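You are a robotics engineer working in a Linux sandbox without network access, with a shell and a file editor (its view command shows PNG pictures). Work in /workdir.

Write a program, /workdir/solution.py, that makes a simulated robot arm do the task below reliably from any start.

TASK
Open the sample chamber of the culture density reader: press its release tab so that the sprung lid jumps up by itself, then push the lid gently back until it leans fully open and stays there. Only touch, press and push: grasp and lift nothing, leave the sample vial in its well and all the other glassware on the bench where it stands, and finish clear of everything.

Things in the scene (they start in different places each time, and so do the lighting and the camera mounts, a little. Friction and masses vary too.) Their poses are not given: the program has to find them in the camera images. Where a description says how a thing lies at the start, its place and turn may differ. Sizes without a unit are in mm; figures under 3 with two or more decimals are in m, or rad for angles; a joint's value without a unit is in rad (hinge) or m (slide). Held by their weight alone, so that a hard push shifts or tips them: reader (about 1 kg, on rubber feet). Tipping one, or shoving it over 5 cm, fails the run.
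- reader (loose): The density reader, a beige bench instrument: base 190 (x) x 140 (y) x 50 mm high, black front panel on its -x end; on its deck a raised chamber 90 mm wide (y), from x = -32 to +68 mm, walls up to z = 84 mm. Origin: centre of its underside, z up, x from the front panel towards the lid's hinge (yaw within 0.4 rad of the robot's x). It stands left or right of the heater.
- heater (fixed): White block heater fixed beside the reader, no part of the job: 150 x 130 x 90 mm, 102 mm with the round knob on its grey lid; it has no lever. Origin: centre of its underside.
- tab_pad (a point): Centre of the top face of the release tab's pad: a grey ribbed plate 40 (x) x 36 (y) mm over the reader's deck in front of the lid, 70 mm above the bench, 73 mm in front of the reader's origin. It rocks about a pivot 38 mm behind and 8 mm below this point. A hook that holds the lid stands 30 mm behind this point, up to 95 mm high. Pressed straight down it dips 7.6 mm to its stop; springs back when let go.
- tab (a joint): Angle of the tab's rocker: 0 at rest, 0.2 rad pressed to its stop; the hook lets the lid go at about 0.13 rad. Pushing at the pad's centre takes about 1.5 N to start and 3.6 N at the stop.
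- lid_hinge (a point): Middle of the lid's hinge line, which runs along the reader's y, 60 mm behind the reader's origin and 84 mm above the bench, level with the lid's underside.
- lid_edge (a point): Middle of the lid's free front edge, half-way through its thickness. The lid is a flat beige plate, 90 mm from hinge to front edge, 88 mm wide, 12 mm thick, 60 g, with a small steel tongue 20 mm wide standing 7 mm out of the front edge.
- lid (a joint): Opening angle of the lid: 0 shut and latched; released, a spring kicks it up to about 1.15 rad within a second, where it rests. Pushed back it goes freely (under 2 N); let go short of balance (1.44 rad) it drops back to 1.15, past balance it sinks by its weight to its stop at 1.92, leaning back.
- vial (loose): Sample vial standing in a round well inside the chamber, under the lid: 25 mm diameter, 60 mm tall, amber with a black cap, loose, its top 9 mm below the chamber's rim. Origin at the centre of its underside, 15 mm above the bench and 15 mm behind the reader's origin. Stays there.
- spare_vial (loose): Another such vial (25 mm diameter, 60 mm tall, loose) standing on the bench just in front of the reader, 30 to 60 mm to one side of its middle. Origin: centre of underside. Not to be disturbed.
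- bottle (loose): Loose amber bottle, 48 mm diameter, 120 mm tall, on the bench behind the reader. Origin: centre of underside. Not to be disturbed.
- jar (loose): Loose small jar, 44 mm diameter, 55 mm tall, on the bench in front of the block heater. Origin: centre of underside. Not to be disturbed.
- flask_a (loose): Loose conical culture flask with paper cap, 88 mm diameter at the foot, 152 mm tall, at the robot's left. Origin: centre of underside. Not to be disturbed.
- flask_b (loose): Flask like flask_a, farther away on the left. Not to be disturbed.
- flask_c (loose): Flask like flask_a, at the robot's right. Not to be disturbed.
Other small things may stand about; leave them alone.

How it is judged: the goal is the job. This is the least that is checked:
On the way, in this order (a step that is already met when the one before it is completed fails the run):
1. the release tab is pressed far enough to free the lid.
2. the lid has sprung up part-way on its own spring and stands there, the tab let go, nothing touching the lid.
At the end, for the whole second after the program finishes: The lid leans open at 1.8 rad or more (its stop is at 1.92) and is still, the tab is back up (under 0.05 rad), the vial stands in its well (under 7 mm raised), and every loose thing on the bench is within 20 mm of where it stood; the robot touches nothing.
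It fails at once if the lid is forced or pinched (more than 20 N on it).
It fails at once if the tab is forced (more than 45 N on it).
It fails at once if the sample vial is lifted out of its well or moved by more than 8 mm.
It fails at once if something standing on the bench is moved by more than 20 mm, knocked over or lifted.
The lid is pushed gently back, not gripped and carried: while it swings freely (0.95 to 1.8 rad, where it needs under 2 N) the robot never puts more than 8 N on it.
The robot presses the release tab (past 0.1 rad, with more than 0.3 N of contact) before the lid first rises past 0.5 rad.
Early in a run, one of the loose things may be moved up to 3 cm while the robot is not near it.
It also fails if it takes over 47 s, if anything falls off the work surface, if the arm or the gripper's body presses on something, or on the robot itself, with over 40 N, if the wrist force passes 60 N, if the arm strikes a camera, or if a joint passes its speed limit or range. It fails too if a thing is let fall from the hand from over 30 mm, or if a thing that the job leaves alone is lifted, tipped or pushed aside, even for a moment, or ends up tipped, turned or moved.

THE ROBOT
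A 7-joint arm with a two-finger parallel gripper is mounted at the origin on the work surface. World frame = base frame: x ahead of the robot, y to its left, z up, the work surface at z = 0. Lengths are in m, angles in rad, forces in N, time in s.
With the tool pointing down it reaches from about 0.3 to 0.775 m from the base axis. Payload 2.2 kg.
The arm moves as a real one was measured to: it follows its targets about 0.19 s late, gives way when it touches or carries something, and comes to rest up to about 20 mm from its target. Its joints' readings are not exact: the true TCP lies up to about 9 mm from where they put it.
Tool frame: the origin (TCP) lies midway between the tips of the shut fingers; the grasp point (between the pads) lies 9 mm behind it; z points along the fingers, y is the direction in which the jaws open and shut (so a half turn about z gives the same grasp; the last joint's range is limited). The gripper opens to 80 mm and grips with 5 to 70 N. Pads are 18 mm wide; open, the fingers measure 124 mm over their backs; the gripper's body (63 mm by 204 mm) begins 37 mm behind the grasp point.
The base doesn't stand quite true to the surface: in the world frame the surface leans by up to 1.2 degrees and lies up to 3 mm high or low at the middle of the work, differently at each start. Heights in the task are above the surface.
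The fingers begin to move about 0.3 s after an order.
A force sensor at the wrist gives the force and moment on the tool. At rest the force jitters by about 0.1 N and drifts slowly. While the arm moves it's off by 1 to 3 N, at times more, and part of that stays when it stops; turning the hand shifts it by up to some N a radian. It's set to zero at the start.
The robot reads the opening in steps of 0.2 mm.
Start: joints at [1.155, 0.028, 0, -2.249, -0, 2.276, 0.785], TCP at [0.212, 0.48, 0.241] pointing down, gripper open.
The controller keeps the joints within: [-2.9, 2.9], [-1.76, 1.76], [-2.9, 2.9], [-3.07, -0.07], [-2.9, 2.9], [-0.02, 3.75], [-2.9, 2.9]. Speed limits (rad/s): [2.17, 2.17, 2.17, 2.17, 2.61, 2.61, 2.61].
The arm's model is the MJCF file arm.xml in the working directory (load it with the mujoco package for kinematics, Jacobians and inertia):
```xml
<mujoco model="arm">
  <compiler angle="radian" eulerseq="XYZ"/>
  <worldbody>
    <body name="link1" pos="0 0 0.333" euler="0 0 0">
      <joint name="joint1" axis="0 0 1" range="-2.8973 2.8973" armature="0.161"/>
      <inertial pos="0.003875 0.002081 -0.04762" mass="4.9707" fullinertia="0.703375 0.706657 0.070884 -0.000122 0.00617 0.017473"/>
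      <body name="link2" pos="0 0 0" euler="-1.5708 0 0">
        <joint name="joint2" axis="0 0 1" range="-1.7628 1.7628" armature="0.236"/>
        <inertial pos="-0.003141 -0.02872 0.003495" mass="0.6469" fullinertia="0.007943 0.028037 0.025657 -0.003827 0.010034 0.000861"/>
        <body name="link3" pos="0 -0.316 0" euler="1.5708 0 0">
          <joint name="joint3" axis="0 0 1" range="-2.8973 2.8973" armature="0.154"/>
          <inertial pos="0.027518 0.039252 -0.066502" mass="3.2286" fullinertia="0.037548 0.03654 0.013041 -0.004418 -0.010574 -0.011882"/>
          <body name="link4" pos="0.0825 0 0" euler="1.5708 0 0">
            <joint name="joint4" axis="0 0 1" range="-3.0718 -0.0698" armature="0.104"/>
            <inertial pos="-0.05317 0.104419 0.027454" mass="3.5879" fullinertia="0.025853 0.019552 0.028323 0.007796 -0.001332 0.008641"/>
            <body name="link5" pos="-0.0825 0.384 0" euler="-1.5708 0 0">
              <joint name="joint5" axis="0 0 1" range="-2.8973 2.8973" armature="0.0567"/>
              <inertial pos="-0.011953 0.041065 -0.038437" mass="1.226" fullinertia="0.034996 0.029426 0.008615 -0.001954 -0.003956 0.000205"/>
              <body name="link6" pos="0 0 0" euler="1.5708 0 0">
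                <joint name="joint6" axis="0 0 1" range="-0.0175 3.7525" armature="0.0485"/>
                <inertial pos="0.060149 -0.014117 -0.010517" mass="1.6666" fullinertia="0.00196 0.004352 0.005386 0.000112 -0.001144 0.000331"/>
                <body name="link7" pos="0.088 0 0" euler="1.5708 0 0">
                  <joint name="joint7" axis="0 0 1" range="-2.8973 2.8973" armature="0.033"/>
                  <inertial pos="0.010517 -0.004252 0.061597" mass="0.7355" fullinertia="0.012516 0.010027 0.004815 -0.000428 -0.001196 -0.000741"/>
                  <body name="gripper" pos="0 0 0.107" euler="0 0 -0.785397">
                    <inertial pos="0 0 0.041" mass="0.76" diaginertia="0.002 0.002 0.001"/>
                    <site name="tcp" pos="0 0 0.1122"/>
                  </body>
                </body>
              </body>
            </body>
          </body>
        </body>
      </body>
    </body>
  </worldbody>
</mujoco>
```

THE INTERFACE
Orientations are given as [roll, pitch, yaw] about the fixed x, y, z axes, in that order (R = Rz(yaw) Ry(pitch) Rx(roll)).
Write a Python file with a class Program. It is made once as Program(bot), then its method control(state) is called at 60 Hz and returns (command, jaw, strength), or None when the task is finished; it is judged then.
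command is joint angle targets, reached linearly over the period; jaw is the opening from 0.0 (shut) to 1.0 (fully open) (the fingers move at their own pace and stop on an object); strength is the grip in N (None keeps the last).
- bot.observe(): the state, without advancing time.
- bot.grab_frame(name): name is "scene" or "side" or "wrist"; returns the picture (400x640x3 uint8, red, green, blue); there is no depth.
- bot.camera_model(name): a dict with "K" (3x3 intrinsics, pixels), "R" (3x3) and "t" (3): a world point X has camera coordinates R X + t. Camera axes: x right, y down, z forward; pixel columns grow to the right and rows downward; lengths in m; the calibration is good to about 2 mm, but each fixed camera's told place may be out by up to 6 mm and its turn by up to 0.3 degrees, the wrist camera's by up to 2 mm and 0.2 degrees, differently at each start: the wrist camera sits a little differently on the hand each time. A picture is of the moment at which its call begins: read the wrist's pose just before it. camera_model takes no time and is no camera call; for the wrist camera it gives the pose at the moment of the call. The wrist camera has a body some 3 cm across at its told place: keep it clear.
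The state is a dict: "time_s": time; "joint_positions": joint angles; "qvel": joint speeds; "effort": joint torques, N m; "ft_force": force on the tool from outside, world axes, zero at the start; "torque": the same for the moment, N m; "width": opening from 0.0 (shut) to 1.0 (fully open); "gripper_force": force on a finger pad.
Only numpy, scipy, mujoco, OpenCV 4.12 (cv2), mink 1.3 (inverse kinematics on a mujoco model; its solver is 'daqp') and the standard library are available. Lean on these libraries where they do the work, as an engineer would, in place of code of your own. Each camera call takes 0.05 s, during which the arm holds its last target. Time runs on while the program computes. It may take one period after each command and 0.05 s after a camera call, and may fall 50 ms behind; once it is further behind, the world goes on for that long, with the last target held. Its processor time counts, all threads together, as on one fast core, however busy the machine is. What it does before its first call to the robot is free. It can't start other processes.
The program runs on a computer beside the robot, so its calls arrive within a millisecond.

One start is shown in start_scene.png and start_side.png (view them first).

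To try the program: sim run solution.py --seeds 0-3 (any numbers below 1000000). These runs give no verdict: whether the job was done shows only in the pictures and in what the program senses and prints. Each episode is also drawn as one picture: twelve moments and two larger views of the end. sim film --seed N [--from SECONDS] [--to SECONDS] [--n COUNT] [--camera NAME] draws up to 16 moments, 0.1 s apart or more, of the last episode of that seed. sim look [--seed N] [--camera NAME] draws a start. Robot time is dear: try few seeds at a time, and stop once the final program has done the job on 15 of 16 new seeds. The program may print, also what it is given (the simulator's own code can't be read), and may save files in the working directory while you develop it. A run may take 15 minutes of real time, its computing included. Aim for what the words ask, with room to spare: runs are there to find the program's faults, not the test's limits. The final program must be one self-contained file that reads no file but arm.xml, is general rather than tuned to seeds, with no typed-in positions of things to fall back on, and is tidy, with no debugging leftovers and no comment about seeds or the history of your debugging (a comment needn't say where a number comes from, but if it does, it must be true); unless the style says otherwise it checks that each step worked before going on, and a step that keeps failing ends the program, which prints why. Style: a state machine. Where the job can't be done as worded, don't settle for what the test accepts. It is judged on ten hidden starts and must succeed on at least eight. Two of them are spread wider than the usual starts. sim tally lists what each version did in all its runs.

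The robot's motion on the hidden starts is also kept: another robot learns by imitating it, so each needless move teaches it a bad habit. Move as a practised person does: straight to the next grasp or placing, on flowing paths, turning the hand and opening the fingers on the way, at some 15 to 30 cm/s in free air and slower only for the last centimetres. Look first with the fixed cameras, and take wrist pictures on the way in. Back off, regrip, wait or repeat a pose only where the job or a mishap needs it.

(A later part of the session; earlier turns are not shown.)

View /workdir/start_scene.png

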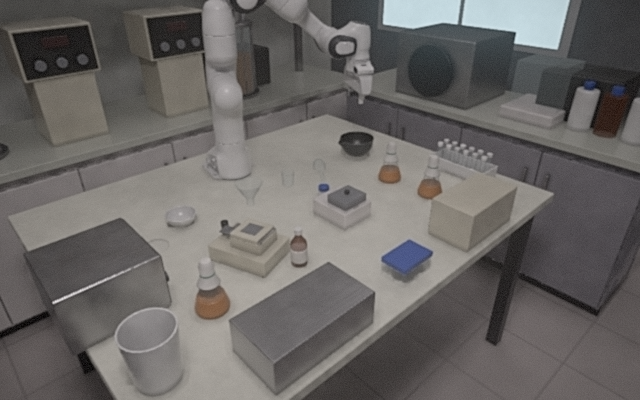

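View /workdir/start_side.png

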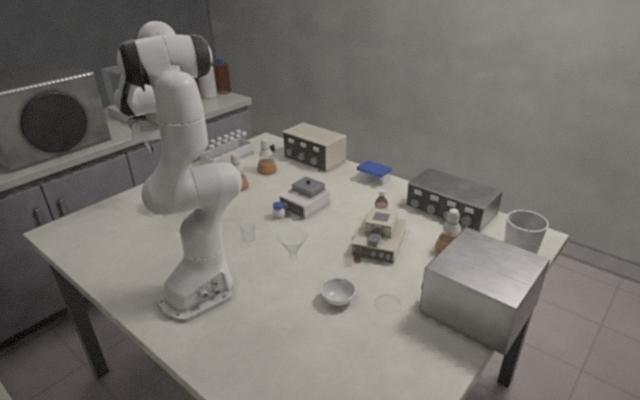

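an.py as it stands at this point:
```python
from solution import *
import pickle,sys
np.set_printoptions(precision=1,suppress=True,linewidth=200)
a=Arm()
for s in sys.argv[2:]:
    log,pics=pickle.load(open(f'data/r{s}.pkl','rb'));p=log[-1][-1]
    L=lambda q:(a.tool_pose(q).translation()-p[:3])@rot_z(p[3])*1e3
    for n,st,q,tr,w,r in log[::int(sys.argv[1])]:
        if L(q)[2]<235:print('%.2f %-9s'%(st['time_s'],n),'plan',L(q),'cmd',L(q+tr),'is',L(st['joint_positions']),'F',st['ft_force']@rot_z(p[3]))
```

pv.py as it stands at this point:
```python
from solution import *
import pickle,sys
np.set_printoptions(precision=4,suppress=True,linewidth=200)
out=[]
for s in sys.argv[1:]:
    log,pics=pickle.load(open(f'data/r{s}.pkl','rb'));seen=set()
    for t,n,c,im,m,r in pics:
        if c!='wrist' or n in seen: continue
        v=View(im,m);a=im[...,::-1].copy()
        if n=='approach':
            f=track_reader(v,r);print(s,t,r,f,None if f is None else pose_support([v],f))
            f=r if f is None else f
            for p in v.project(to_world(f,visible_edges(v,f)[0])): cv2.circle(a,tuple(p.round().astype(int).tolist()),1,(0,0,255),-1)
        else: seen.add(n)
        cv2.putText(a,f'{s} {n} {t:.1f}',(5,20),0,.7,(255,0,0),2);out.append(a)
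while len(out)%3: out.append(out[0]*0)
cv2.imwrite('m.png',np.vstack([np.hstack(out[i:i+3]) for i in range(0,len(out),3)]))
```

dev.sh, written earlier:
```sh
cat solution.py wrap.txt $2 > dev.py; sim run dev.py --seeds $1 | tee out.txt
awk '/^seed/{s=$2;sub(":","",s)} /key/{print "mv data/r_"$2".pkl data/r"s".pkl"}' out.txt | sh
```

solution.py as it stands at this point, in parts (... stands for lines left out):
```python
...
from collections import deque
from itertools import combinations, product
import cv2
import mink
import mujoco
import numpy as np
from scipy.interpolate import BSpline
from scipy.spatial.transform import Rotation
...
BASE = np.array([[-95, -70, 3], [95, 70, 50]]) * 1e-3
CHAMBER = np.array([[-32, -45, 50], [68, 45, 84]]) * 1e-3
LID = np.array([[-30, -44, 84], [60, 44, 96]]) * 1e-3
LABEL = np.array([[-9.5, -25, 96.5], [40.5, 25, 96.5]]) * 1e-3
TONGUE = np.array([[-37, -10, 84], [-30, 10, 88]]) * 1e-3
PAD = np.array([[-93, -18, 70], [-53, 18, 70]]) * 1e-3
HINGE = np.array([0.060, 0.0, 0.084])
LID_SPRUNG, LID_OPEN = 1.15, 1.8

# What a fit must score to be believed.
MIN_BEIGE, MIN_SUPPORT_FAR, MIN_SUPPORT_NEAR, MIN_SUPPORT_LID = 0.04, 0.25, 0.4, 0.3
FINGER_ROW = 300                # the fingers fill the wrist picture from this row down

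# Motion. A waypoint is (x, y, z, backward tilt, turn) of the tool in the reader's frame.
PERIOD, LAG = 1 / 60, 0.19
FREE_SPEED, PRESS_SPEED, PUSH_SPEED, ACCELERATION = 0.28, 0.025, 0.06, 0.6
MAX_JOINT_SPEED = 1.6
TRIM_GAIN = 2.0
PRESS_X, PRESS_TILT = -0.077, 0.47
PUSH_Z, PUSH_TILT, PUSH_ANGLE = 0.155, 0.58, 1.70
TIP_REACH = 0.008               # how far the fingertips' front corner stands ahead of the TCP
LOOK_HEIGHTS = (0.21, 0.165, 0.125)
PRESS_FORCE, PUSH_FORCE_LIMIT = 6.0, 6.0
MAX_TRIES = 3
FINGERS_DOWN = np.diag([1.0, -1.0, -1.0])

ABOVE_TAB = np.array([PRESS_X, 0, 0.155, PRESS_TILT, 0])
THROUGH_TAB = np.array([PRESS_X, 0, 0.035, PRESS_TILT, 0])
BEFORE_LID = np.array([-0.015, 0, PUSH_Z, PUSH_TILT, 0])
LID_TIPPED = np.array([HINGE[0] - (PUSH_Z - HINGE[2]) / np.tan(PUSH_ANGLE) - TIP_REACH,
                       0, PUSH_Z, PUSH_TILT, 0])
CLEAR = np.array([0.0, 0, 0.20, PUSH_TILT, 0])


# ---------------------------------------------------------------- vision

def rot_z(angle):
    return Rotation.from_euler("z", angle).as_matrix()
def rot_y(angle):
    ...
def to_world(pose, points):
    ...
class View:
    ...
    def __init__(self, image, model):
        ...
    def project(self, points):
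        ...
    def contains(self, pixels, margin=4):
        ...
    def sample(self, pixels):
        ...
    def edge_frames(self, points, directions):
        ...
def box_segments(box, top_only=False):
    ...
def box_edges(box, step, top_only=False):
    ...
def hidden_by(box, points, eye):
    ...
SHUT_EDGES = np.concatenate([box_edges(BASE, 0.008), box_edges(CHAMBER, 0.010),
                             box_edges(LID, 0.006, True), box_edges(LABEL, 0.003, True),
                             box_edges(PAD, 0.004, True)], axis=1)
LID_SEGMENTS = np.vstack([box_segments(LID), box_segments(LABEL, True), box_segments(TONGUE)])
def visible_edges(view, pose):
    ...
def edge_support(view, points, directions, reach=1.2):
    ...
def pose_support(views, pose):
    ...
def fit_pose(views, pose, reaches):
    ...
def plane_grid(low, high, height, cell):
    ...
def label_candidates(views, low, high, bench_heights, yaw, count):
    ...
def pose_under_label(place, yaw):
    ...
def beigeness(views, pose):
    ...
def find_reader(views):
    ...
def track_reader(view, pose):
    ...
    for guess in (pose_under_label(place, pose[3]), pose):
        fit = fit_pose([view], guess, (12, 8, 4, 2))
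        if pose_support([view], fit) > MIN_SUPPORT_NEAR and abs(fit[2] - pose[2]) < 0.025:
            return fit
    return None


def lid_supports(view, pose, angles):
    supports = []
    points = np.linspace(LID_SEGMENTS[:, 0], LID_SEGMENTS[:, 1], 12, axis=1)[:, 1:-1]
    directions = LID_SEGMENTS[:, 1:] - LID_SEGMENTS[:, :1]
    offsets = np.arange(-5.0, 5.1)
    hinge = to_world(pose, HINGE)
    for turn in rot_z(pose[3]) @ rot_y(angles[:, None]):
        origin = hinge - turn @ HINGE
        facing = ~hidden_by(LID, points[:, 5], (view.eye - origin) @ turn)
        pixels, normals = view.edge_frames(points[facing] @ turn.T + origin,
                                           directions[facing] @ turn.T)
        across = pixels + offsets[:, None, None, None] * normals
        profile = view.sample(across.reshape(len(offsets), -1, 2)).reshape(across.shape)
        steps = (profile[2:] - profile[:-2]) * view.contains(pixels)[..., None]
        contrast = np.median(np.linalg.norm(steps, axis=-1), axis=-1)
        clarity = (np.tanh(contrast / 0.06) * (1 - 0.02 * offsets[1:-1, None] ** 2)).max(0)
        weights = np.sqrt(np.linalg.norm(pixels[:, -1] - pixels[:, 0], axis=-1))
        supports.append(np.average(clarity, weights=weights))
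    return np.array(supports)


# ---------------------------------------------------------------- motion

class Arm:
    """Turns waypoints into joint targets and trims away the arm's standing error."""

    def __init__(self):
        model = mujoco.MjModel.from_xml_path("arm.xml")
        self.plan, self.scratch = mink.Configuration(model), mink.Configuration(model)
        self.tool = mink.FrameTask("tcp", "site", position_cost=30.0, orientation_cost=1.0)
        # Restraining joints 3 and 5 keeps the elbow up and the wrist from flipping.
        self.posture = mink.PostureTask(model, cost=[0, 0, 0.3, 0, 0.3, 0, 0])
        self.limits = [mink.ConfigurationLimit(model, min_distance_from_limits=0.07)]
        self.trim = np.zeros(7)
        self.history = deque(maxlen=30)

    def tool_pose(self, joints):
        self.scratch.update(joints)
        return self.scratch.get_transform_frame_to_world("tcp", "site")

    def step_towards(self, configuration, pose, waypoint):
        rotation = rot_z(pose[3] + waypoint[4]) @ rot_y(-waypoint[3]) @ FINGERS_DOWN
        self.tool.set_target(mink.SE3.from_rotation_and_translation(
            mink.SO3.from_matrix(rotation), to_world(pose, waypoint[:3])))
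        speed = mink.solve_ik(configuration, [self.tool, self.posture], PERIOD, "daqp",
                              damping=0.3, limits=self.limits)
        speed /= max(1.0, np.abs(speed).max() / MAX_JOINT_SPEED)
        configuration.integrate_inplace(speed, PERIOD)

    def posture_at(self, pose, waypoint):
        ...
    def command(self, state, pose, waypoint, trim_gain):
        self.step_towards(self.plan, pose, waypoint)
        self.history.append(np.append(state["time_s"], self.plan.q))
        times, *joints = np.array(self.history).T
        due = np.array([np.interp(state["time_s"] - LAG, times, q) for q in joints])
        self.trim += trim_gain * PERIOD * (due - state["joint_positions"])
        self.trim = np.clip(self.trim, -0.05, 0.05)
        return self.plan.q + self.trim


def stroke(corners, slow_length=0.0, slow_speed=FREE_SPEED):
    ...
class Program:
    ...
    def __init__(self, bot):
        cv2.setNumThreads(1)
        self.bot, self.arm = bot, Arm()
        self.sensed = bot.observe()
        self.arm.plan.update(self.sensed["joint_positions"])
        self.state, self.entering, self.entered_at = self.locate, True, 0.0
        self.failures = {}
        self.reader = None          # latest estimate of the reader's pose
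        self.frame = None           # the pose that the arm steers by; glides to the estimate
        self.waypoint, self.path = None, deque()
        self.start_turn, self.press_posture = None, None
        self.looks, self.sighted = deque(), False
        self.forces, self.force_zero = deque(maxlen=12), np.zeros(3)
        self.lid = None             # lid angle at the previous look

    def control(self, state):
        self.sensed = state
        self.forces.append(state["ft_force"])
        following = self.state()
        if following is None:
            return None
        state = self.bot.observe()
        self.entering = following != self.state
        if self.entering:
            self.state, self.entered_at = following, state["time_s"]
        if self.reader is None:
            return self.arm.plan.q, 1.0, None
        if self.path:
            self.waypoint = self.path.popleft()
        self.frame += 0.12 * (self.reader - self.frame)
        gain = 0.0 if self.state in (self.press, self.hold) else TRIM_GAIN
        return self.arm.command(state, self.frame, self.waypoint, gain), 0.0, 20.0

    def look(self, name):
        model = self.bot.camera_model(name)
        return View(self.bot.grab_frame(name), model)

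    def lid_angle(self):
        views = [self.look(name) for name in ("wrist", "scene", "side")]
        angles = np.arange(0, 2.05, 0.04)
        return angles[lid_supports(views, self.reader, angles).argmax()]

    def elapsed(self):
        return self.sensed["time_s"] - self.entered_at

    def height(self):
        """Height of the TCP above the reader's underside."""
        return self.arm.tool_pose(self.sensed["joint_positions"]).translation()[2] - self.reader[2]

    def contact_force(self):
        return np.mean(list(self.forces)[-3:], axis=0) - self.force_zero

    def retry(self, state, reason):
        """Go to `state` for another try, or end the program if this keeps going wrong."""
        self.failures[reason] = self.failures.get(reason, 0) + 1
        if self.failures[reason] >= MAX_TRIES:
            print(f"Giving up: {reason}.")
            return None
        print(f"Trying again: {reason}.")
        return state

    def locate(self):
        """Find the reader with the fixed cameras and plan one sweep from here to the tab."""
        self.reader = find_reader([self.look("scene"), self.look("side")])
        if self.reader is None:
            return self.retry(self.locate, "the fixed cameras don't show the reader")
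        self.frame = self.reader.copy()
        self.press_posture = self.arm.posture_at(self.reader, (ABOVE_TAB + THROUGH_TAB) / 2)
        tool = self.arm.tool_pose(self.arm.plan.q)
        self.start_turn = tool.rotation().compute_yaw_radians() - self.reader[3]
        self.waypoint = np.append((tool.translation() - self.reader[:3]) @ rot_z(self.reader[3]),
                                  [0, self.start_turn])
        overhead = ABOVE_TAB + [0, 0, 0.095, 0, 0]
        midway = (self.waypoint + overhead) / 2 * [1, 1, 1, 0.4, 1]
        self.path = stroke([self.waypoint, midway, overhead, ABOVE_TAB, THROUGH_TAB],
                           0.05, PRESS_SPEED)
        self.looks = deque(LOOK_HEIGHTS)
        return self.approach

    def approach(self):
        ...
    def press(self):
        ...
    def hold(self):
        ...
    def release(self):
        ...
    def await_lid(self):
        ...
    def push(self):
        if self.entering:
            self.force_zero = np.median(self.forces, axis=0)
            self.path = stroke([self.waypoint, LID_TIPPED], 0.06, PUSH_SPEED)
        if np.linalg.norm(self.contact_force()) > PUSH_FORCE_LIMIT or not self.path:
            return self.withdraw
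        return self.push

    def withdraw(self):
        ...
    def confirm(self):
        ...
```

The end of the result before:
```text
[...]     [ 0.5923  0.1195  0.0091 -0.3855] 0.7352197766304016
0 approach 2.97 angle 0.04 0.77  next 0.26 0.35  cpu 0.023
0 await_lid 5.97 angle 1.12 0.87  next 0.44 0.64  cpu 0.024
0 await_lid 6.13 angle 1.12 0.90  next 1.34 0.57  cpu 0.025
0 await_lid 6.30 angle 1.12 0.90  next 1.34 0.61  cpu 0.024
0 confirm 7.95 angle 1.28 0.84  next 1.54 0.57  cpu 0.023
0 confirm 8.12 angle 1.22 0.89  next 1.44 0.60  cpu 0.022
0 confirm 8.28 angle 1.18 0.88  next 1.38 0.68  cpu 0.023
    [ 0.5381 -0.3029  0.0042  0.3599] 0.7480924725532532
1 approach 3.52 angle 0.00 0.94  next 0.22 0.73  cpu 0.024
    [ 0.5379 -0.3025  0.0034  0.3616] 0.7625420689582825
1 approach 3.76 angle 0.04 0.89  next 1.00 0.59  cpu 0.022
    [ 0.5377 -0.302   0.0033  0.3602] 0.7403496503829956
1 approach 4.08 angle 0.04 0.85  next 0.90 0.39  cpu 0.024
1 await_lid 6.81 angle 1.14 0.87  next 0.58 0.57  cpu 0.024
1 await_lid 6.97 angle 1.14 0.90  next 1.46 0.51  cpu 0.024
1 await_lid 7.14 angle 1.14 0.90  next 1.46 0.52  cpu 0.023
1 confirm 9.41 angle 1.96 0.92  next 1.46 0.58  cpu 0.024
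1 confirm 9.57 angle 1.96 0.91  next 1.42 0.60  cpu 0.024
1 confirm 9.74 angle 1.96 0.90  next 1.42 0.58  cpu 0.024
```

```bash
cd /workdir; python - <<'E'
s=open('solution.py').read()
def R(a,b):
    global s
    assert s.count(a)==1,a
    s=s.replace(a,b)
def B(a,b,new):
    global s
    i=s.index(a);j=s.index(b,i) if b else len(s);s=s[:i]+new+s[j:]
R('''def lid_supports(view, pose, angles):
    supports = []
''','''def measure_lid(view, pose):
    """The lid angle whose edges best match a wrist picture, or None if none matches."""
    angles, supports = np.arange(0, 2.05, 0.025), []
''')
R("    return np.array(supports)\n","    return angles[np.argmax(supports)] if max(supports) > MIN_SUPPORT_LID else None\n")
R("0.04, 0.25, 0.4, 0.3","0.04, 0.25, 0.4, 0.5")
R("LID_SPRUNG, LID_OPEN = 1.15, 1.8","\n# Lid angles from which it counts as sprung and as fully open, and the change that counts as still.\nLID_SPRUNG, LID_OPEN, LID_STILL = 0.9, 1.83, 0.04")
R("TRIM_GAIN = 2.0\n","TRIM_GAIN = 2.0\nFRICTION_LEAD = np.array([10, 15, 10, 14, 16, 20, 16]) * 1e-3   # target lead that unsticks a joint\n")
R("0.155, 0.58, 1.70","0.140, 0.64, 1.70")
R("(0.21, 0.165, 0.125)","(0.21, 0.145)")
R("6.0, 6.0","6.0, 4.5")
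B("ABOVE_TAB =","LID_TIPPED",'''OVERHEAD = np.array([PRESS_X, 0, 0.25, PRESS_TILT, 0])
ABOVE_TAB = np.array([PRESS_X, 0, 0.155, PRESS_TILT, 0])
OFF_TAB = np.array([PRESS_X, 0, 0.11, PRESS_TILT, 0])
THROUGH_TAB = np.array([PRESS_X, 0, 0.035, PRESS_TILT, 0])
OVER_HOOK = np.array([PRESS_X, 0, PUSH_Z, (PRESS_TILT + PUSH_TILT) / 2, 0])
BEFORE_LID = np.array([-0.008, 0, PUSH_Z, PUSH_TILT, 0])
''')
R("[0.0, 0, 0.20, PUSH_TILT, 0]","[-0.008, 0, 0.175, PUSH_TILT, 0]")
R('"""Turns waypoints into joint targets and trims away the arm\'s standing error."""','"""Turns waypoints into joint targets, making up for friction and the arm\'s standing error."""')
R("        self.trim = np.zeros(7)\n","        self.trim, self.lead = np.zeros(7), np.zeros(7)\n")
R("    def step_towards(self, configuration, pose, waypoint):\n",'    def step_towards(self, configuration, pose, waypoint):\n        """Advance the configuration by one period; returns the joint speeds."""\n')
R("        configuration.integrate_inplace(speed, PERIOD)\n","        configuration.integrate_inplace(speed, PERIOD)\n        return speed\n")
R("        self.step_towards(self.plan, pose, waypoint)\n","        speed = self.step_towards(self.plan, pose, waypoint)\n        self.lead += 0.25 * (FRICTION_LEAD * np.tanh(speed / 0.03) - self.lead)\n")
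R("self.plan.q + self.trim","self.plan.q + self.trim + self.lead")
R("0.0 if self.state in (self.press, self.hold) else","0.0 if self.state == self.press else")
R("        self.lid = None             # lid angle at the previous look\n","        self.lid, self.lid_seen_at = None, 0.0\n")
R("self.looks, self.sighted = deque(), False","self.looks, self.sighted = deque(LOOK_HEIGHTS), False")
B("        return View(self.bot.grab_frame","    def elapsed",'''        image = self.bot.grab_frame(name)
        return View(image[:FINGER_ROW] if name == "wrist" else image, model)

    def lid_at_rest(self):
        """The lid's angle once two successive wrist pictures agree on it; until then None."""
        if self.entering:
            self.lid = None
        elif self.sensed["time_s"] < self.lid_seen_at + LID_LOOK_INTERVAL:
            return None
        before, self.lid_seen_at = self.lid, self.sensed["time_s"]
        self.lid = measure_lid(self.look("wrist"), self.reader)
        if before is None or self.lid is None or abs(self.lid - before) > LID_STILL:
            return None
        return self.lid

''')
R("MAX_TRIES = 3\n","AIM_TOLERANCE = 0.012\nLID_LOOK_INTERVAL, LID_TIMEOUT = 0.25, 3.0\nMAX_TRIES = 3\n")
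B("    def height(self)","    def contact_force",'''    def tcp(self):
        """Where the TCP is in the reader's frame."""
        position = self.arm.tool_pose(self.sensed["joint_positions"]).translation()
        return (position - self.reader[:3]) @ rot_z(self.reader[3])

''')
B("        self.waypoint = np.append((tool",None,'''        self.waypoint = np.append(self.tcp(), [0, self.start_turn])
        midway = (self.waypoint + OVERHEAD) / 2 * [1, 1, 1, 0.4, 1]
        self.path = stroke([self.waypoint, midway, OVERHEAD, ABOVE_TAB, THROUGH_TAB],
                           PRESS_LENGTH, PRESS_SPEED)
        self.arm.posture.set_target(self.arm.plan.q)
        return self.approach

    def approach(self):
        """Sweep down towards the tab, correcting the reader's pose from wrist pictures."""
        self.arm.posture.set_target(self.press_posture * (1 - self.waypoint[4] / self.start_turn))
        if self.looks and self.tcp()[2] < self.looks[0] and self.aim_error() < 0.12:
            self.looks.popleft()
            fit = track_reader(self.look("wrist"), self.reader)
            if fit is not None:
                self.reader, self.sighted = fit, True
            elif not self.looks and not self.sighted:
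                return self.retry(self.back_off, "the wrist camera doesn't show the reader")
        if self.path and self.tcp()[2] > PAD[1, 2] + 0.010:
            return self.approach
        if self.aim_error() > AIM_TOLERANCE:
            return self.retry(self.back_off, "the fingers aren't over the tab")
        return self.press

    def back_off(self):
        """After a mishap, rise above the tab, find the reader afresh and come down again."""
        if self.entering:
            self.path = stroke([self.waypoint, OVERHEAD])
        if self.path:
            return self.back_off
        if not self.sighted:
            found = find_reader([self.look("scene"), self.look("side")])
            if found is not None:
                here = to_world(self.frame, self.waypoint[:3])
                self.waypoint = np.append((here - found[:3]) @ rot_z(found[3]),
                                          [PRESS_TILT, self.frame[3] - found[3]])
                self.reader, self.frame = found, found.copy()
        self.path = stroke([self.waypoint, OVERHEAD, ABOVE_TAB, THROUGH_TAB],
                           PRESS_LENGTH, PRESS_SPEED)
        self.looks, self.sighted = deque(LOOK_HEIGHTS), False
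        return self.approach

    def press(self):
        """Go on down slowly until the tab pushes back harder than its spring can."""
        if self.entering:
            self.force_zero = np.median(self.forces, axis=0)
        if self.path and self.contact_force()[2] < PRESS_FORCE:
            return self.press
        return self.release

    def release(self):
        """Let the tab go and rise over its hook to a place just in front of the lid."""
        if self.entering:
            self.path = stroke([self.waypoint, OFF_TAB, OVER_HOOK, BEFORE_LID])
        return self.release if self.path else self.await_lid

    def await_lid(self):
        """Check that the lid has sprung up and stands by itself before touching it."""
        angle = self.lid_at_rest()
        if angle is None:
            if self.elapsed() < LID_TIMEOUT:
                return self.await_lid
            return self.give_up("the lid can't be seen at rest after the press")
        if angle < LID_SPRUNG:
            return self.retry(self.back_off, "the lid didn't spring up")
        print(f"The lid stands sprung at {angle:.2f} rad.")
        return self.push

    def push(self):
        """Push the lid's underside to well past its balance, but short of its stop."""
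        if self.entering:
            self.force_zero = np.median(self.forces, axis=0)
            self.path = stroke([self.waypoint, BEFORE_LID, BEFORE_LID, LID_TIPPED],
                               PUSH_LENGTH, PUSH_SPEED)
        if self.path and np.linalg.norm(self.contact_force()) < PUSH_FORCE_LIMIT:
            return self.push
        return self.withdraw

    def withdraw(self):
        """Draw the hand clear while the lid sinks on to its stop."""
        if self.entering:
            self.path = stroke([self.waypoint, self.waypoint - [0.03, 0, 0, 0, 0], CLEAR])
        return self.withdraw if self.path else self.confirm

    def confirm(self):
        """Finish once the lid is seen leaning fully open and still."""
        angle = self.lid_at_rest()
        if angle is not None and angle > LID_OPEN:
            print(f"Done: the lid leans open at {angle:.2f} rad.")
            return None
        if (angle is not None and angle < LID_BALANCE) or self.elapsed() > LID_TIMEOUT:
            return self.retry(self.push, "the lid isn't leaning fully open")
        return self.confirm
''')
R("    def contact_force",'''    def aim_error(self):
        """Level distance from the TCP to the pressing point."""
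        return np.linalg.norm(self.tcp()[:2] - THROUGH_TAB[:2])

    def contact_force''')
R('''            print(f"Giving up: {reason}.")
            return None
''','''            return self.give_up(reason)
''')
R("    def retry(",'''    def give_up(self, reason):
        print(f"Giving up: {reason}.")
        return None

    def retry(''')
R("MAX_JOINT_SPEED = 1.6\n","PRESS_LENGTH, PUSH_LENGTH = 0.048, 0.05     # the slow ends of those two strokes\nMAX_JOINT_SPEED = 1.6\n")
R("# Lid angles from which it counts as sprung and as fully open, and the change that counts as still.\nLID_SPRUNG, LID_OPEN, LID_STILL = 0.9, 1.83, 0.04","# Lid angles from which it counts as sprung, past balance and fully open.\nLID_SPRUNG, LID_BALANCE, LID_OPEN = 0.9, 1.44, 1.83\nLID_STILL = 0.04                # largest change between two looks at a lid at rest")
open('solution.py','w').write(s)
E
sed -i 's/return View(im,m)/return View(im[:300] if name=="wrist" else im,m)/; s/s.arm.trim.copy()/s.arm.trim+s.arm.lead/' wrap.txt; sed -i 's/View(im,m)/View(im[:300],m)/' pv.py; sed -i 's/<235/<190/' an.py
sh dev.sh 0; sh dev.sh 11; python an.py 8 0 11; python pv.py 0 11
```

View /workdir/m.png

```bash
cd /workdir; mkdir -p looks; time for s in $(seq 100 159); do f=$(sim look --seed $s | awk '{print $2}'); mv $f looks/$s.png; done
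python -c "
import cv2,numpy as np
I=[]
for s in range(100,160):
  a=cv2.imread(f'looks/{s}.png')[125:315,160:470].copy();cv2.putText(a,str(s),(3,18),0,.6,(0,0,255),2);I.append(a)
cv2.imwrite('z.png',np.vstack([np.hstack(I[i:i+6]) for i in range(0,60,6)]))"
```

View /workdir/z.png

```text
seed 0: ran (9.25 s, 0.1 s of it while the program computed)
  peaks (forces smoothed over 0.04 s; joint_speed as a share of its limit): {'wrist_N': 12.75, 'joint_speed': 0.36}
  printed:
    The lid stands sprung at 1.10 rad.
    Done: the lid leans open at 1.93 rad.
    key 149256
seed 0 drawn, picture: /workdir/pics/film_15_0.png
1 run
seed 11: ran (8.47 s, 0.06 s of it while the program computed)
  peaks (forces smoothed over 0.04 s; joint_speed as a share of its limit): {'wrist_N': 9.94, 'joint_speed': 0.56}
  printed:
    The lid stands sprung at 1.10 rad.
    Done: the lid leans open at 1.95 rad.
    key 213678
seed 11 drawn, picture: /workdir/pics/film_16_11.png
1 run
2.47 approach  plan [-96.    4.2 165.9] cmd [-95.2  17.5 167.2] is [-122.1   12.6  214.9] F [ 2.1 -1.1  1.9]
2.65 approach  plan [-84.7   1.7 139.8] cmd [-81.   14.3 138.9] is [-105.2    6.   176.7] F [ 2.5 -1.7  0. ]
2.78 approach  plan [-79.1   0.7 118.1] cmd [-78.7   5.6 110.1] is [-96.3   5.1 150.5] F [ 2.9 -0.4 -0.2]
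2.97 approach  plan [-77.7   0.3 101.1] cmd [-76.5   1.9  92.7] is [-87.7  -0.5 115.1] F [ 2.4 -1.1  0.5]
3.10 approach  plan [-77.3   0.2  89.4] cmd [-73.    5.6  85.8] is [-85.2  -2.5  96.5] F [ 2.1 -0.7  0.5]
3.23 approach  plan [-77.1   0.1  83.2] cmd [-73.6  12.1  82.1] is [-82.5  -0.9  85. ] F [ 2.4 -2.1  0.1]
3.37 press     plan [-77.1   0.1  79.8] cmd [-69.9  10.8  80.7] is [-81.6   5.3  78.4] F [ 1.7 -1.5  0.4]
3.50 press     plan [-77.    0.1  76.4] cmd [-68.2  10.2  77.8] is [-78.8   8.1  75.7] F [ 2.1 -1.   0.5]
3.63 press     plan [-77.    0.1  73.1] cmd [-67.8  10.3  74.6] is [-76.4   8.2  74.6] F [ 1.7 -1.4  0.3]
3.77 press     plan [-77.    0.   69.8] cmd [-67.7  10.4  71.2] is [-75.3   7.8  73.1] F [ 1.4 -1.2  1.4]
3.90 press     plan [-77.    0.   66.4] cmd [-67.7  10.6  67.8] is [-74.8   7.7  71.8] F [ 0.4 -1.1  2.3]
4.03 press     plan [-77.    0.   63.1] cmd [-67.7  10.7  64.4] is [-75.    7.8  70. ] F [ 0.1 -1.1  3. ]
4.17 press     plan [-77.    0.   59.8] cmd [-67.8  10.8  61. ] is [-75.3   7.9  67.4] F [ 0.2 -1.5  3.2]
4.30 press     plan [-77.    0.   56.4] cmd [-67.8  11.   57.6] is [-75.4   8.   64.4] F [ 0.2 -1.3  3.6]
4.43 release   plan [-77.    0.   54.3] cmd [-69.1   8.8  57.6] is [-75.2   8.3  62.4] F [-4.8 -4.3 11. ]
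4.57 release   plan [-77.    0.   62.3] cmd [-74.6   0.9  64.2] is [-75.2   8.3  62.4] F [-4.8 -4.2 11.3]
4.70 release   plan [-76.6   0.   80.8] cmd [-75.8  -2.   80.5] is [-75.3   8.1  62.7] F [-2.2 -2.1  7.2]
4.83 release   plan [-72.2   0.  109. ] cmd [-71.4  -3.2 109.5] is [-74.7   7.5  65.8] F [-1.3 -0.1  1.6]
4.97 release   plan [-51.    0.1 132.9] cmd [-43.8   4.  140.6] is [-67.5   5.2  82.1] F [ 1.5 -1.2 -0.8]
5.10 release   plan [-27.3   0.1 138.9] cmd [-16.1  -3.6 150.2] is [-50.    5.  115.8] F [ 0.4 -1.2  0.6]
5.23 release   plan [-12.5   0.  139.8] cmd [ -7.7   0.1 148.7] is [-29.2   0.3 140.9] F [ 3.  -2.3  2.2]
5.37 release   plan [ -7.9   0.  139.9] cmd [ -5.8  -0.2 146.2] is [-16.7  -4.2 148.3] F [ 2.1 -1.5  1.6]
5.55 await_lid plan [ -7.9   0.  139.9] cmd [ -8.7  -1.7 142.9] is [-12.   -5.2 146.3] F [ 2.  -1.1  1.6]
5.73 push      plan [ -7.5   0.  139.9] cmd [ -6.1  -0.4 141.7] is [-13.4  -5.7 140.3] F [ 2.1 -1.3  1.4]
5.87 push      plan [  0.4   0.  139.9] cmd [  3.8   1.1 138. ] is [-12.9  -5.6 138.5] F [ 1.7 -1.7  1. ]
6.00 push      plan [ 10.4   0.  139.9] cmd [ 14.1   2.2 137.2] is [ -9.  -3. 138.] F [ 1.6 -0.7  1.5]
6.13 push      plan [ 18.4   0.  139.9] cmd [ 23.7   2.6 137.6] is [ -0.3  -0.7 136.1] F [ 1.2 -1.3  1. ]
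6.27 push      plan [ 26.4   0.  139.9] cmd [ 33.2   2.4 138.5] is [ 10.6  -0.5 134.8] F [ 1.3 -1.7  0.9]
6.40 push      plan [ 34.4   0.  140. ] cmd [ 41.9   2.3 139.8] is [ 21.4  -1.1 134.9] F [ 1.6 -1.3  0.6]
6.53 push      plan [ 42.4   0.  140. ] cmd [ 50.2   2.4 141. ] is [ 31.   -1.2 136. ] F [ 0.9 -2.   1.3]
6.67 push      plan [ 50.4   0.  140. ] cmd [ 58.2   2.4 141.9] is [ 39.3  -0.9 137.4] F [ 1.7 -1.4  1.2]
6.80 push      plan [ 58.   0. 140.] cmd [ 65.7   2.5 142.6] is [ 47.4  -0.8 138.8] F [ 1.2 -1.7  1. ]
6.93 withdraw  plan [ 58.6   0.  140. ] cmd [ 63.1   3.8 149.6] is [ 55.3  -0.8 139.4] F [ 1.5 -1.5  0.9]
7.07 withdraw  plan [ 49.3   0.  140.9] cmd [ 53.1   3.8 154.7] is [ 60.9   0.3 142. ] F [ 2.1 -1.5  1.4]
7.20 withdraw  plan [ 30.5   0.  147.2] cmd [ 31.5   0.2 156.3] is [ 60.7   2.1 143.7] F [ 2.1 -1.4  0.9]
7.33 withdraw  plan [  8.7   0.  160.8] cmd [  5.5  -3.  165.5] is [ 53.3   4.2 145.9] F [ 3.1 -1.2  0.6]
7.47 withdraw  plan [ -3.7   0.1 171.1] cmd [-12.3  -4.8 173.2] is [ 35.    3.5 151.6] F [ 1.5 -0.9  0.4]
7.60 withdraw  plan [ -7.8   0.1 174.8] cmd [-19.7  -5.3 176. ] is [ 12.9   4.1 162.4] F [ 1.4 -0.8  0.8]
7.78 confirm   plan [ -7.8   0.1 174.8] cmd [-17.2  -2.5 178.4] is [ -8.9   2.9 172. ] F [ 1.1 -0.7  1.2]
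1.89 approach  plan [-82.3 -11.8 178.5] cmd [-88.6  -2.2 183.8] is [-104.5  -11.8  221.2] F [-0.4 -0.3  1. ]
2.08 approach  plan [-78.6  -8.8 149.7] cmd [-83.8   2.8 152.3] is [-93.3 -14.6 193. ] F [-1.   0.5  0.6]
2.21 approach  plan [-76.8  -3.2 125.6] cmd [-79.3   8.6 124.2] is [-90.6 -13.2 166.1] F [-0.8 -0.4 -0.8]
2.39 approach  plan [-76.4  -1.1 106.7] cmd [-76.3  10.8 103.3] is [-85.4  -5.  131.9] F [-0.1  0.5 -0.2]
2.52 approach  plan [-76.8  -0.3  92.9] cmd [-74.9  11.3  88.5] is [-81.8  -0.7 109.7] F [-1.2  0.4  0.2]
2.66 approach  plan [-77.   -0.1  84.8] cmd [-74.3  10.   80.9] is [-79.5   2.   93.4] F [-0.5  0.6 -0.1]
2.79 approach  plan [-77.   0.  81.] cmd [-74.6   7.3  77.2] is [-77.6   2.5  81.9] F [0.  0.3 0. ]
2.92 press     plan [-77.    0.1  77.6] cmd [-74.6   7.   74. ] is [-76.5   1.3  75.2] F [-0.8  0.4 -0.2]
3.06 press     plan [-77.    0.1  74.3] cmd [-74.5   7.1  70.7] is [-76.6   1.3  73.2] F [-1.5  0.2  1.2]
3.19 press     plan [-77.    0.1  70.9] cmd [-74.4   7.2  67.5] is [-76.7   1.4  72.3] F [-1.7 -0.1  1.6]
3.33 press     plan [-77.    0.1  67.6] cmd [-74.4   7.2  64.2] is [-76.9   1.3  70.3] F [-1.5  0.2  1.6]
3.46 press     plan [-77.    0.1  64.3] cmd [-74.3   7.2  60.9] is [-77.    1.3  67.6] F [-1.6  0.1  2.4]
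3.59 press     plan [-77.    0.1  60.9] cmd [-74.3   7.3  57.6] is [-77.    1.3  64.7] F [-1.9 -0.3  2.7]
3.73 release   plan [-77.    0.1  61.8] cmd [-74.5   0.7  62.5] is [-76.9   1.8  64. ] F [-4.6 -4.5  7.7]
3.86 release   plan [-76.9   0.1  73.7] cmd [-75.8  -4.1  72.7] is [-76.9   1.5  64.1] F [-3.9 -1.9  6.4]
3.99 release   plan [-75.6   0.1  96.1] cmd [-74.3  -5.1  94.5] is [-76.9   1.4  64.6] F [-2.8 -0.3  2.1]
4.12 release   plan [-63.6   0.1 124.7] cmd [-58.    3.7 133. ] is [-76.    1.6  70.7] F [-3.2 -0.6 -0.7]
4.26 release   plan [-38.    0.1 137.4] cmd [-29.7   0.  144.5] is [-68.3   4.2  92.8] F [-2.5  0.7 -2.8]
4.39 release   plan [-18.5   0.1 139.8] cmd [ -9.1  -0.7 148.9] is [-46.7   6.5 124.5] F [-1.1  2.2  0.8]
4.53 release   plan [ -9.    0.1 140.1] cmd [ -0.9  -0.8 149.9] is [-21.6   1.4 141.3] F [-1.   0.5  0.7]
4.71 await_lid plan [ -8.    0.1 140.1] cmd [ -7.7  -1.4 149.4] is [ -1.9  -6.7 145.7] F [-0.1 -0.5 -0.2]
4.84 await_lid plan [ -8.    0.1 140.1] cmd [-10.4  -0.1 148.1] is [ -4.6  -4.9 145.1] F [-0.8  0.2 -0.3]
5.03 push      plan [ -5.    0.1 140.1] cmd [ -1.5   1.8 146.4] is [-11.1  -0.5 144.2] F [-1.3  0.2 -0.4]
5.16 push      plan [  6.    0.1 140.1] cmd [ 13.3   1.6 145.1] is [-10.7  -0.7 143.4] F [-1.8  0.4 -0.4]
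5.29 push      plan [ 14.3   0.1 140.1] cmd [ 22.5   2.  144.2] is [ -2.   -2.1 143.1] F [-1.3  0.1 -0.3]
5.42 push      plan [ 22.3   0.1 140.1] cmd [ 31.1   2.8 143.4] is [ 11.1  -4.2 143.2] F [-0.8  0.4  0. ]
5.56 push      plan [ 30.4   0.1 140.1] cmd [ 38.7   3.9 142.7] is [ 21.5  -4.2 142.6] F [-0.9  0.6 -0.2]
5.69 push      plan [ 38.4   0.1 140.1] cmd [ 46.1   4.8 142.3] is [ 29.1  -3.  141.5] F [-1.5 -0.3 -0.8]
5.83 push      plan [ 46.4   0.1 140. ] cmd [ 53.8   5.4 142.1] is [ 35.9  -1.6 140.5] F [-1.6 -0.2 -0.5]
5.96 push      plan [ 54.4   0.1 140. ] cmd [ 61.7   5.7 142.2] is [ 43.1  -0.6 140. ] F [-1.5  0.1 -0.3]
6.09 push      plan [ 59.3   0.1 140. ] cmd [ 63.7   6.5 142.4] is [ 51.   -0.2 140. ] F [-1.6 -0.   0.2]
6.22 withdraw  plan [ 55.2   0.1 140.2] cmd [ 48.9   3.6 143.5] is [ 57.5  -0.1 139.9] F [-0.1  0.3 -0.4]
6.36 withdraw  plan [ 40.9   0.1 143.1] cmd [ 30.6   4.7 146.3] is [ 56.3   1.1 139.4] F [-0.2 -0.3 -0.2]
6.49 withdraw  plan [ 18.5   0.1 154. ] cmd [  8.    3.5 157.7] is [ 46.4   6.2 137.4] F [-1.3  0.2 -1.2]
6.62 withdraw  plan [  1.2   0.1 166.9] cmd [ -7.6  -0.4 172.4] is [ 28.   10.8 137.5] F [-1.2  1.1 -1.8]
6.76 withdraw  plan [ -6.9   0.1 174.1] cmd [-10.2  -8.1 182.8] is [  7.2  12.8 147.4] F [-1.9  1.8 -1. ]
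6.94 confirm   plan [ -8.    0.1 175.1] cmd [ -8.6  -6.8 186.9] is [ -6.1   6.5 168.6] F [-0.6  0.3  0.2]
7.08 confirm   plan [ -8.    0.1 175.1] cmd [ -9.   -6.2 186.1] is [ -6.4   1.9 178.9] F [-1.3  0.3  0.4]
0 2.5167 [ 0.5804  0.1235  0.0082 -0.4116] [ 0.5935  0.119   0.01   -0.3871] 0.7270568013191223
0 2.8167 [ 0.5935  0.119   0.01   -0.3871] [ 0.5925  0.1194  0.0095 -0.3868] 0.7092370986938477
11 1.9917 [ 0.4561  0.274  -0.0015 -0.3705] [ 0.4626  0.2859 -0.0019 -0.3779] 0.6835652589797974
11 2.325 [ 0.4626  0.2859 -0.0019 -0.3779] [ 0.4615  0.287  -0.0027 -0.3715] 0.7258609533309937
```

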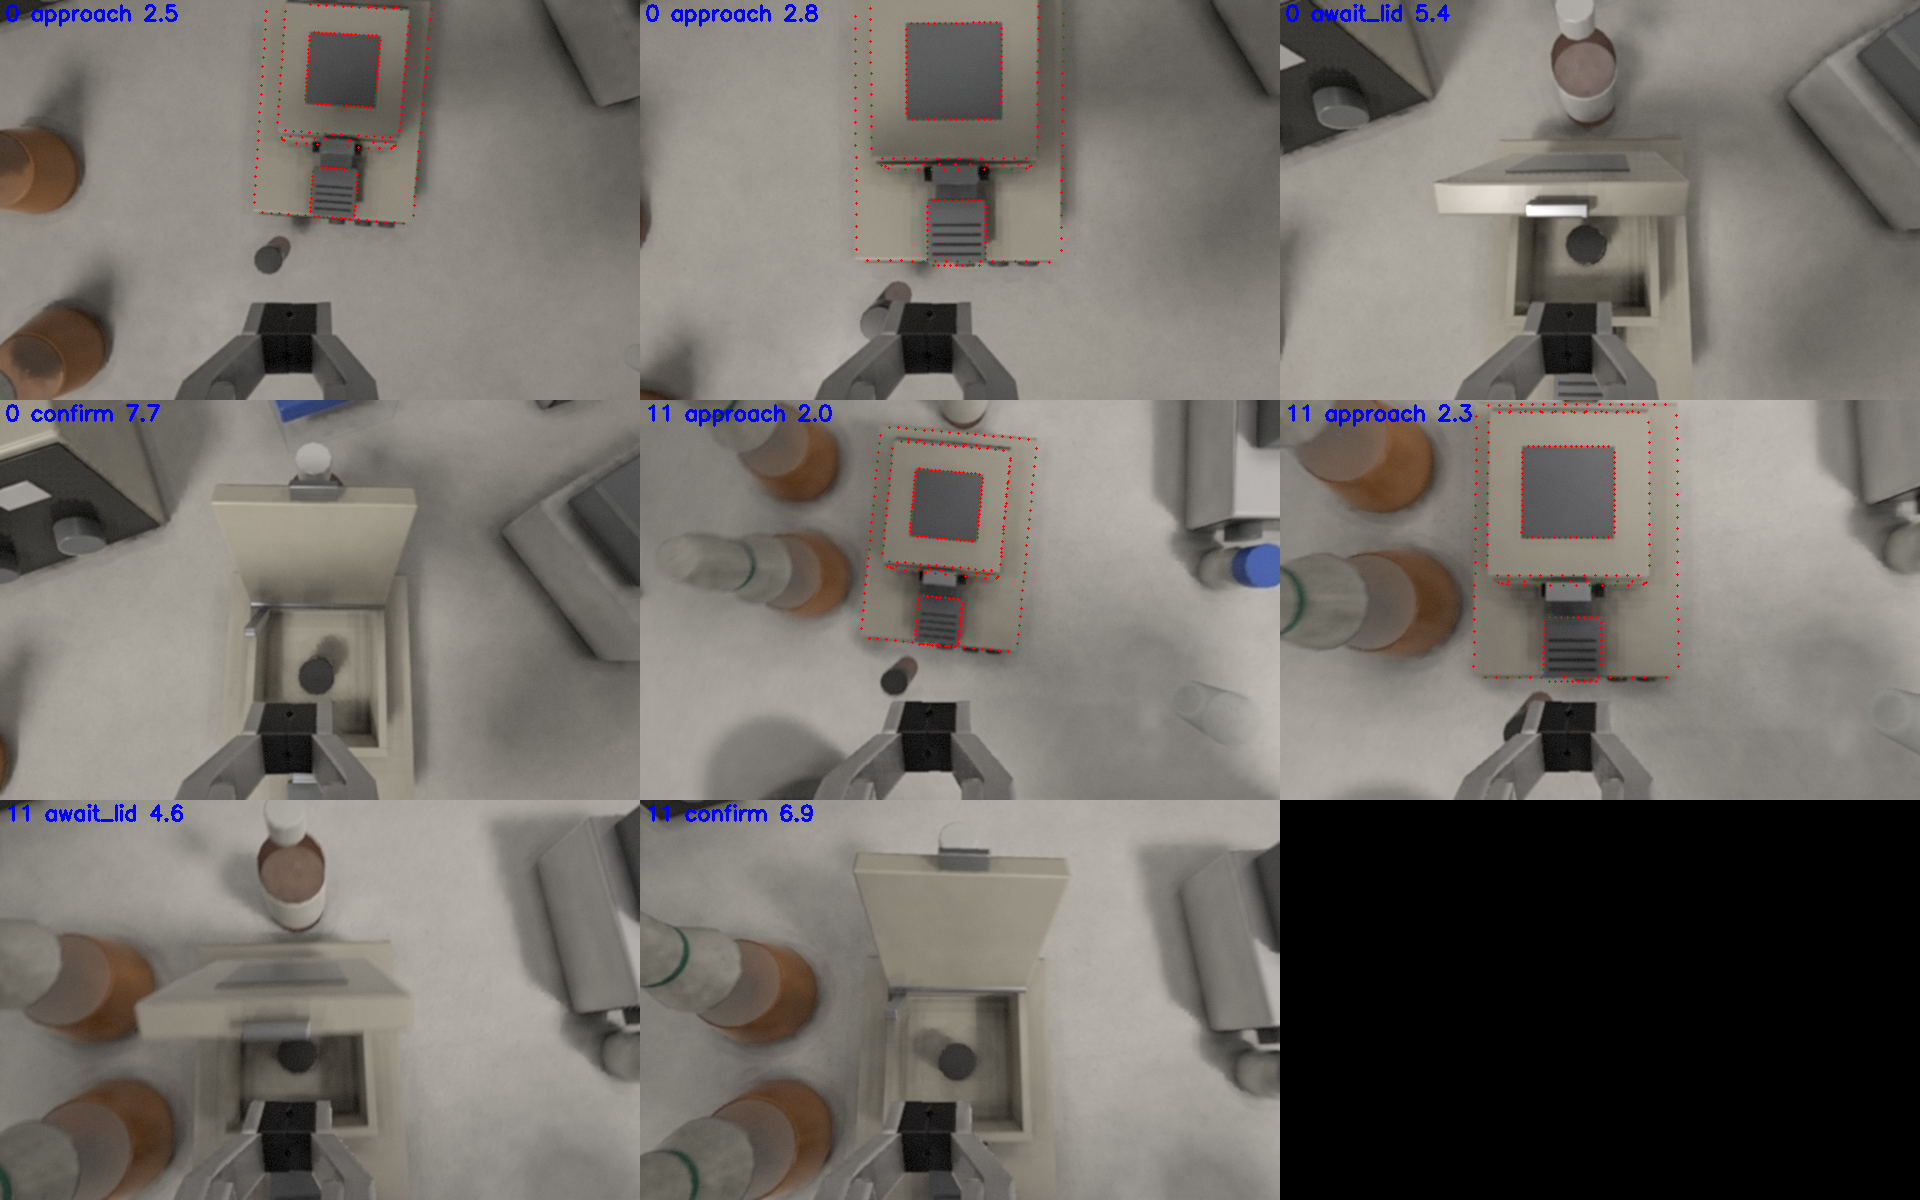

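```text

real	2m47.473s
user	0m1.814s
sys	0m0.490s
```

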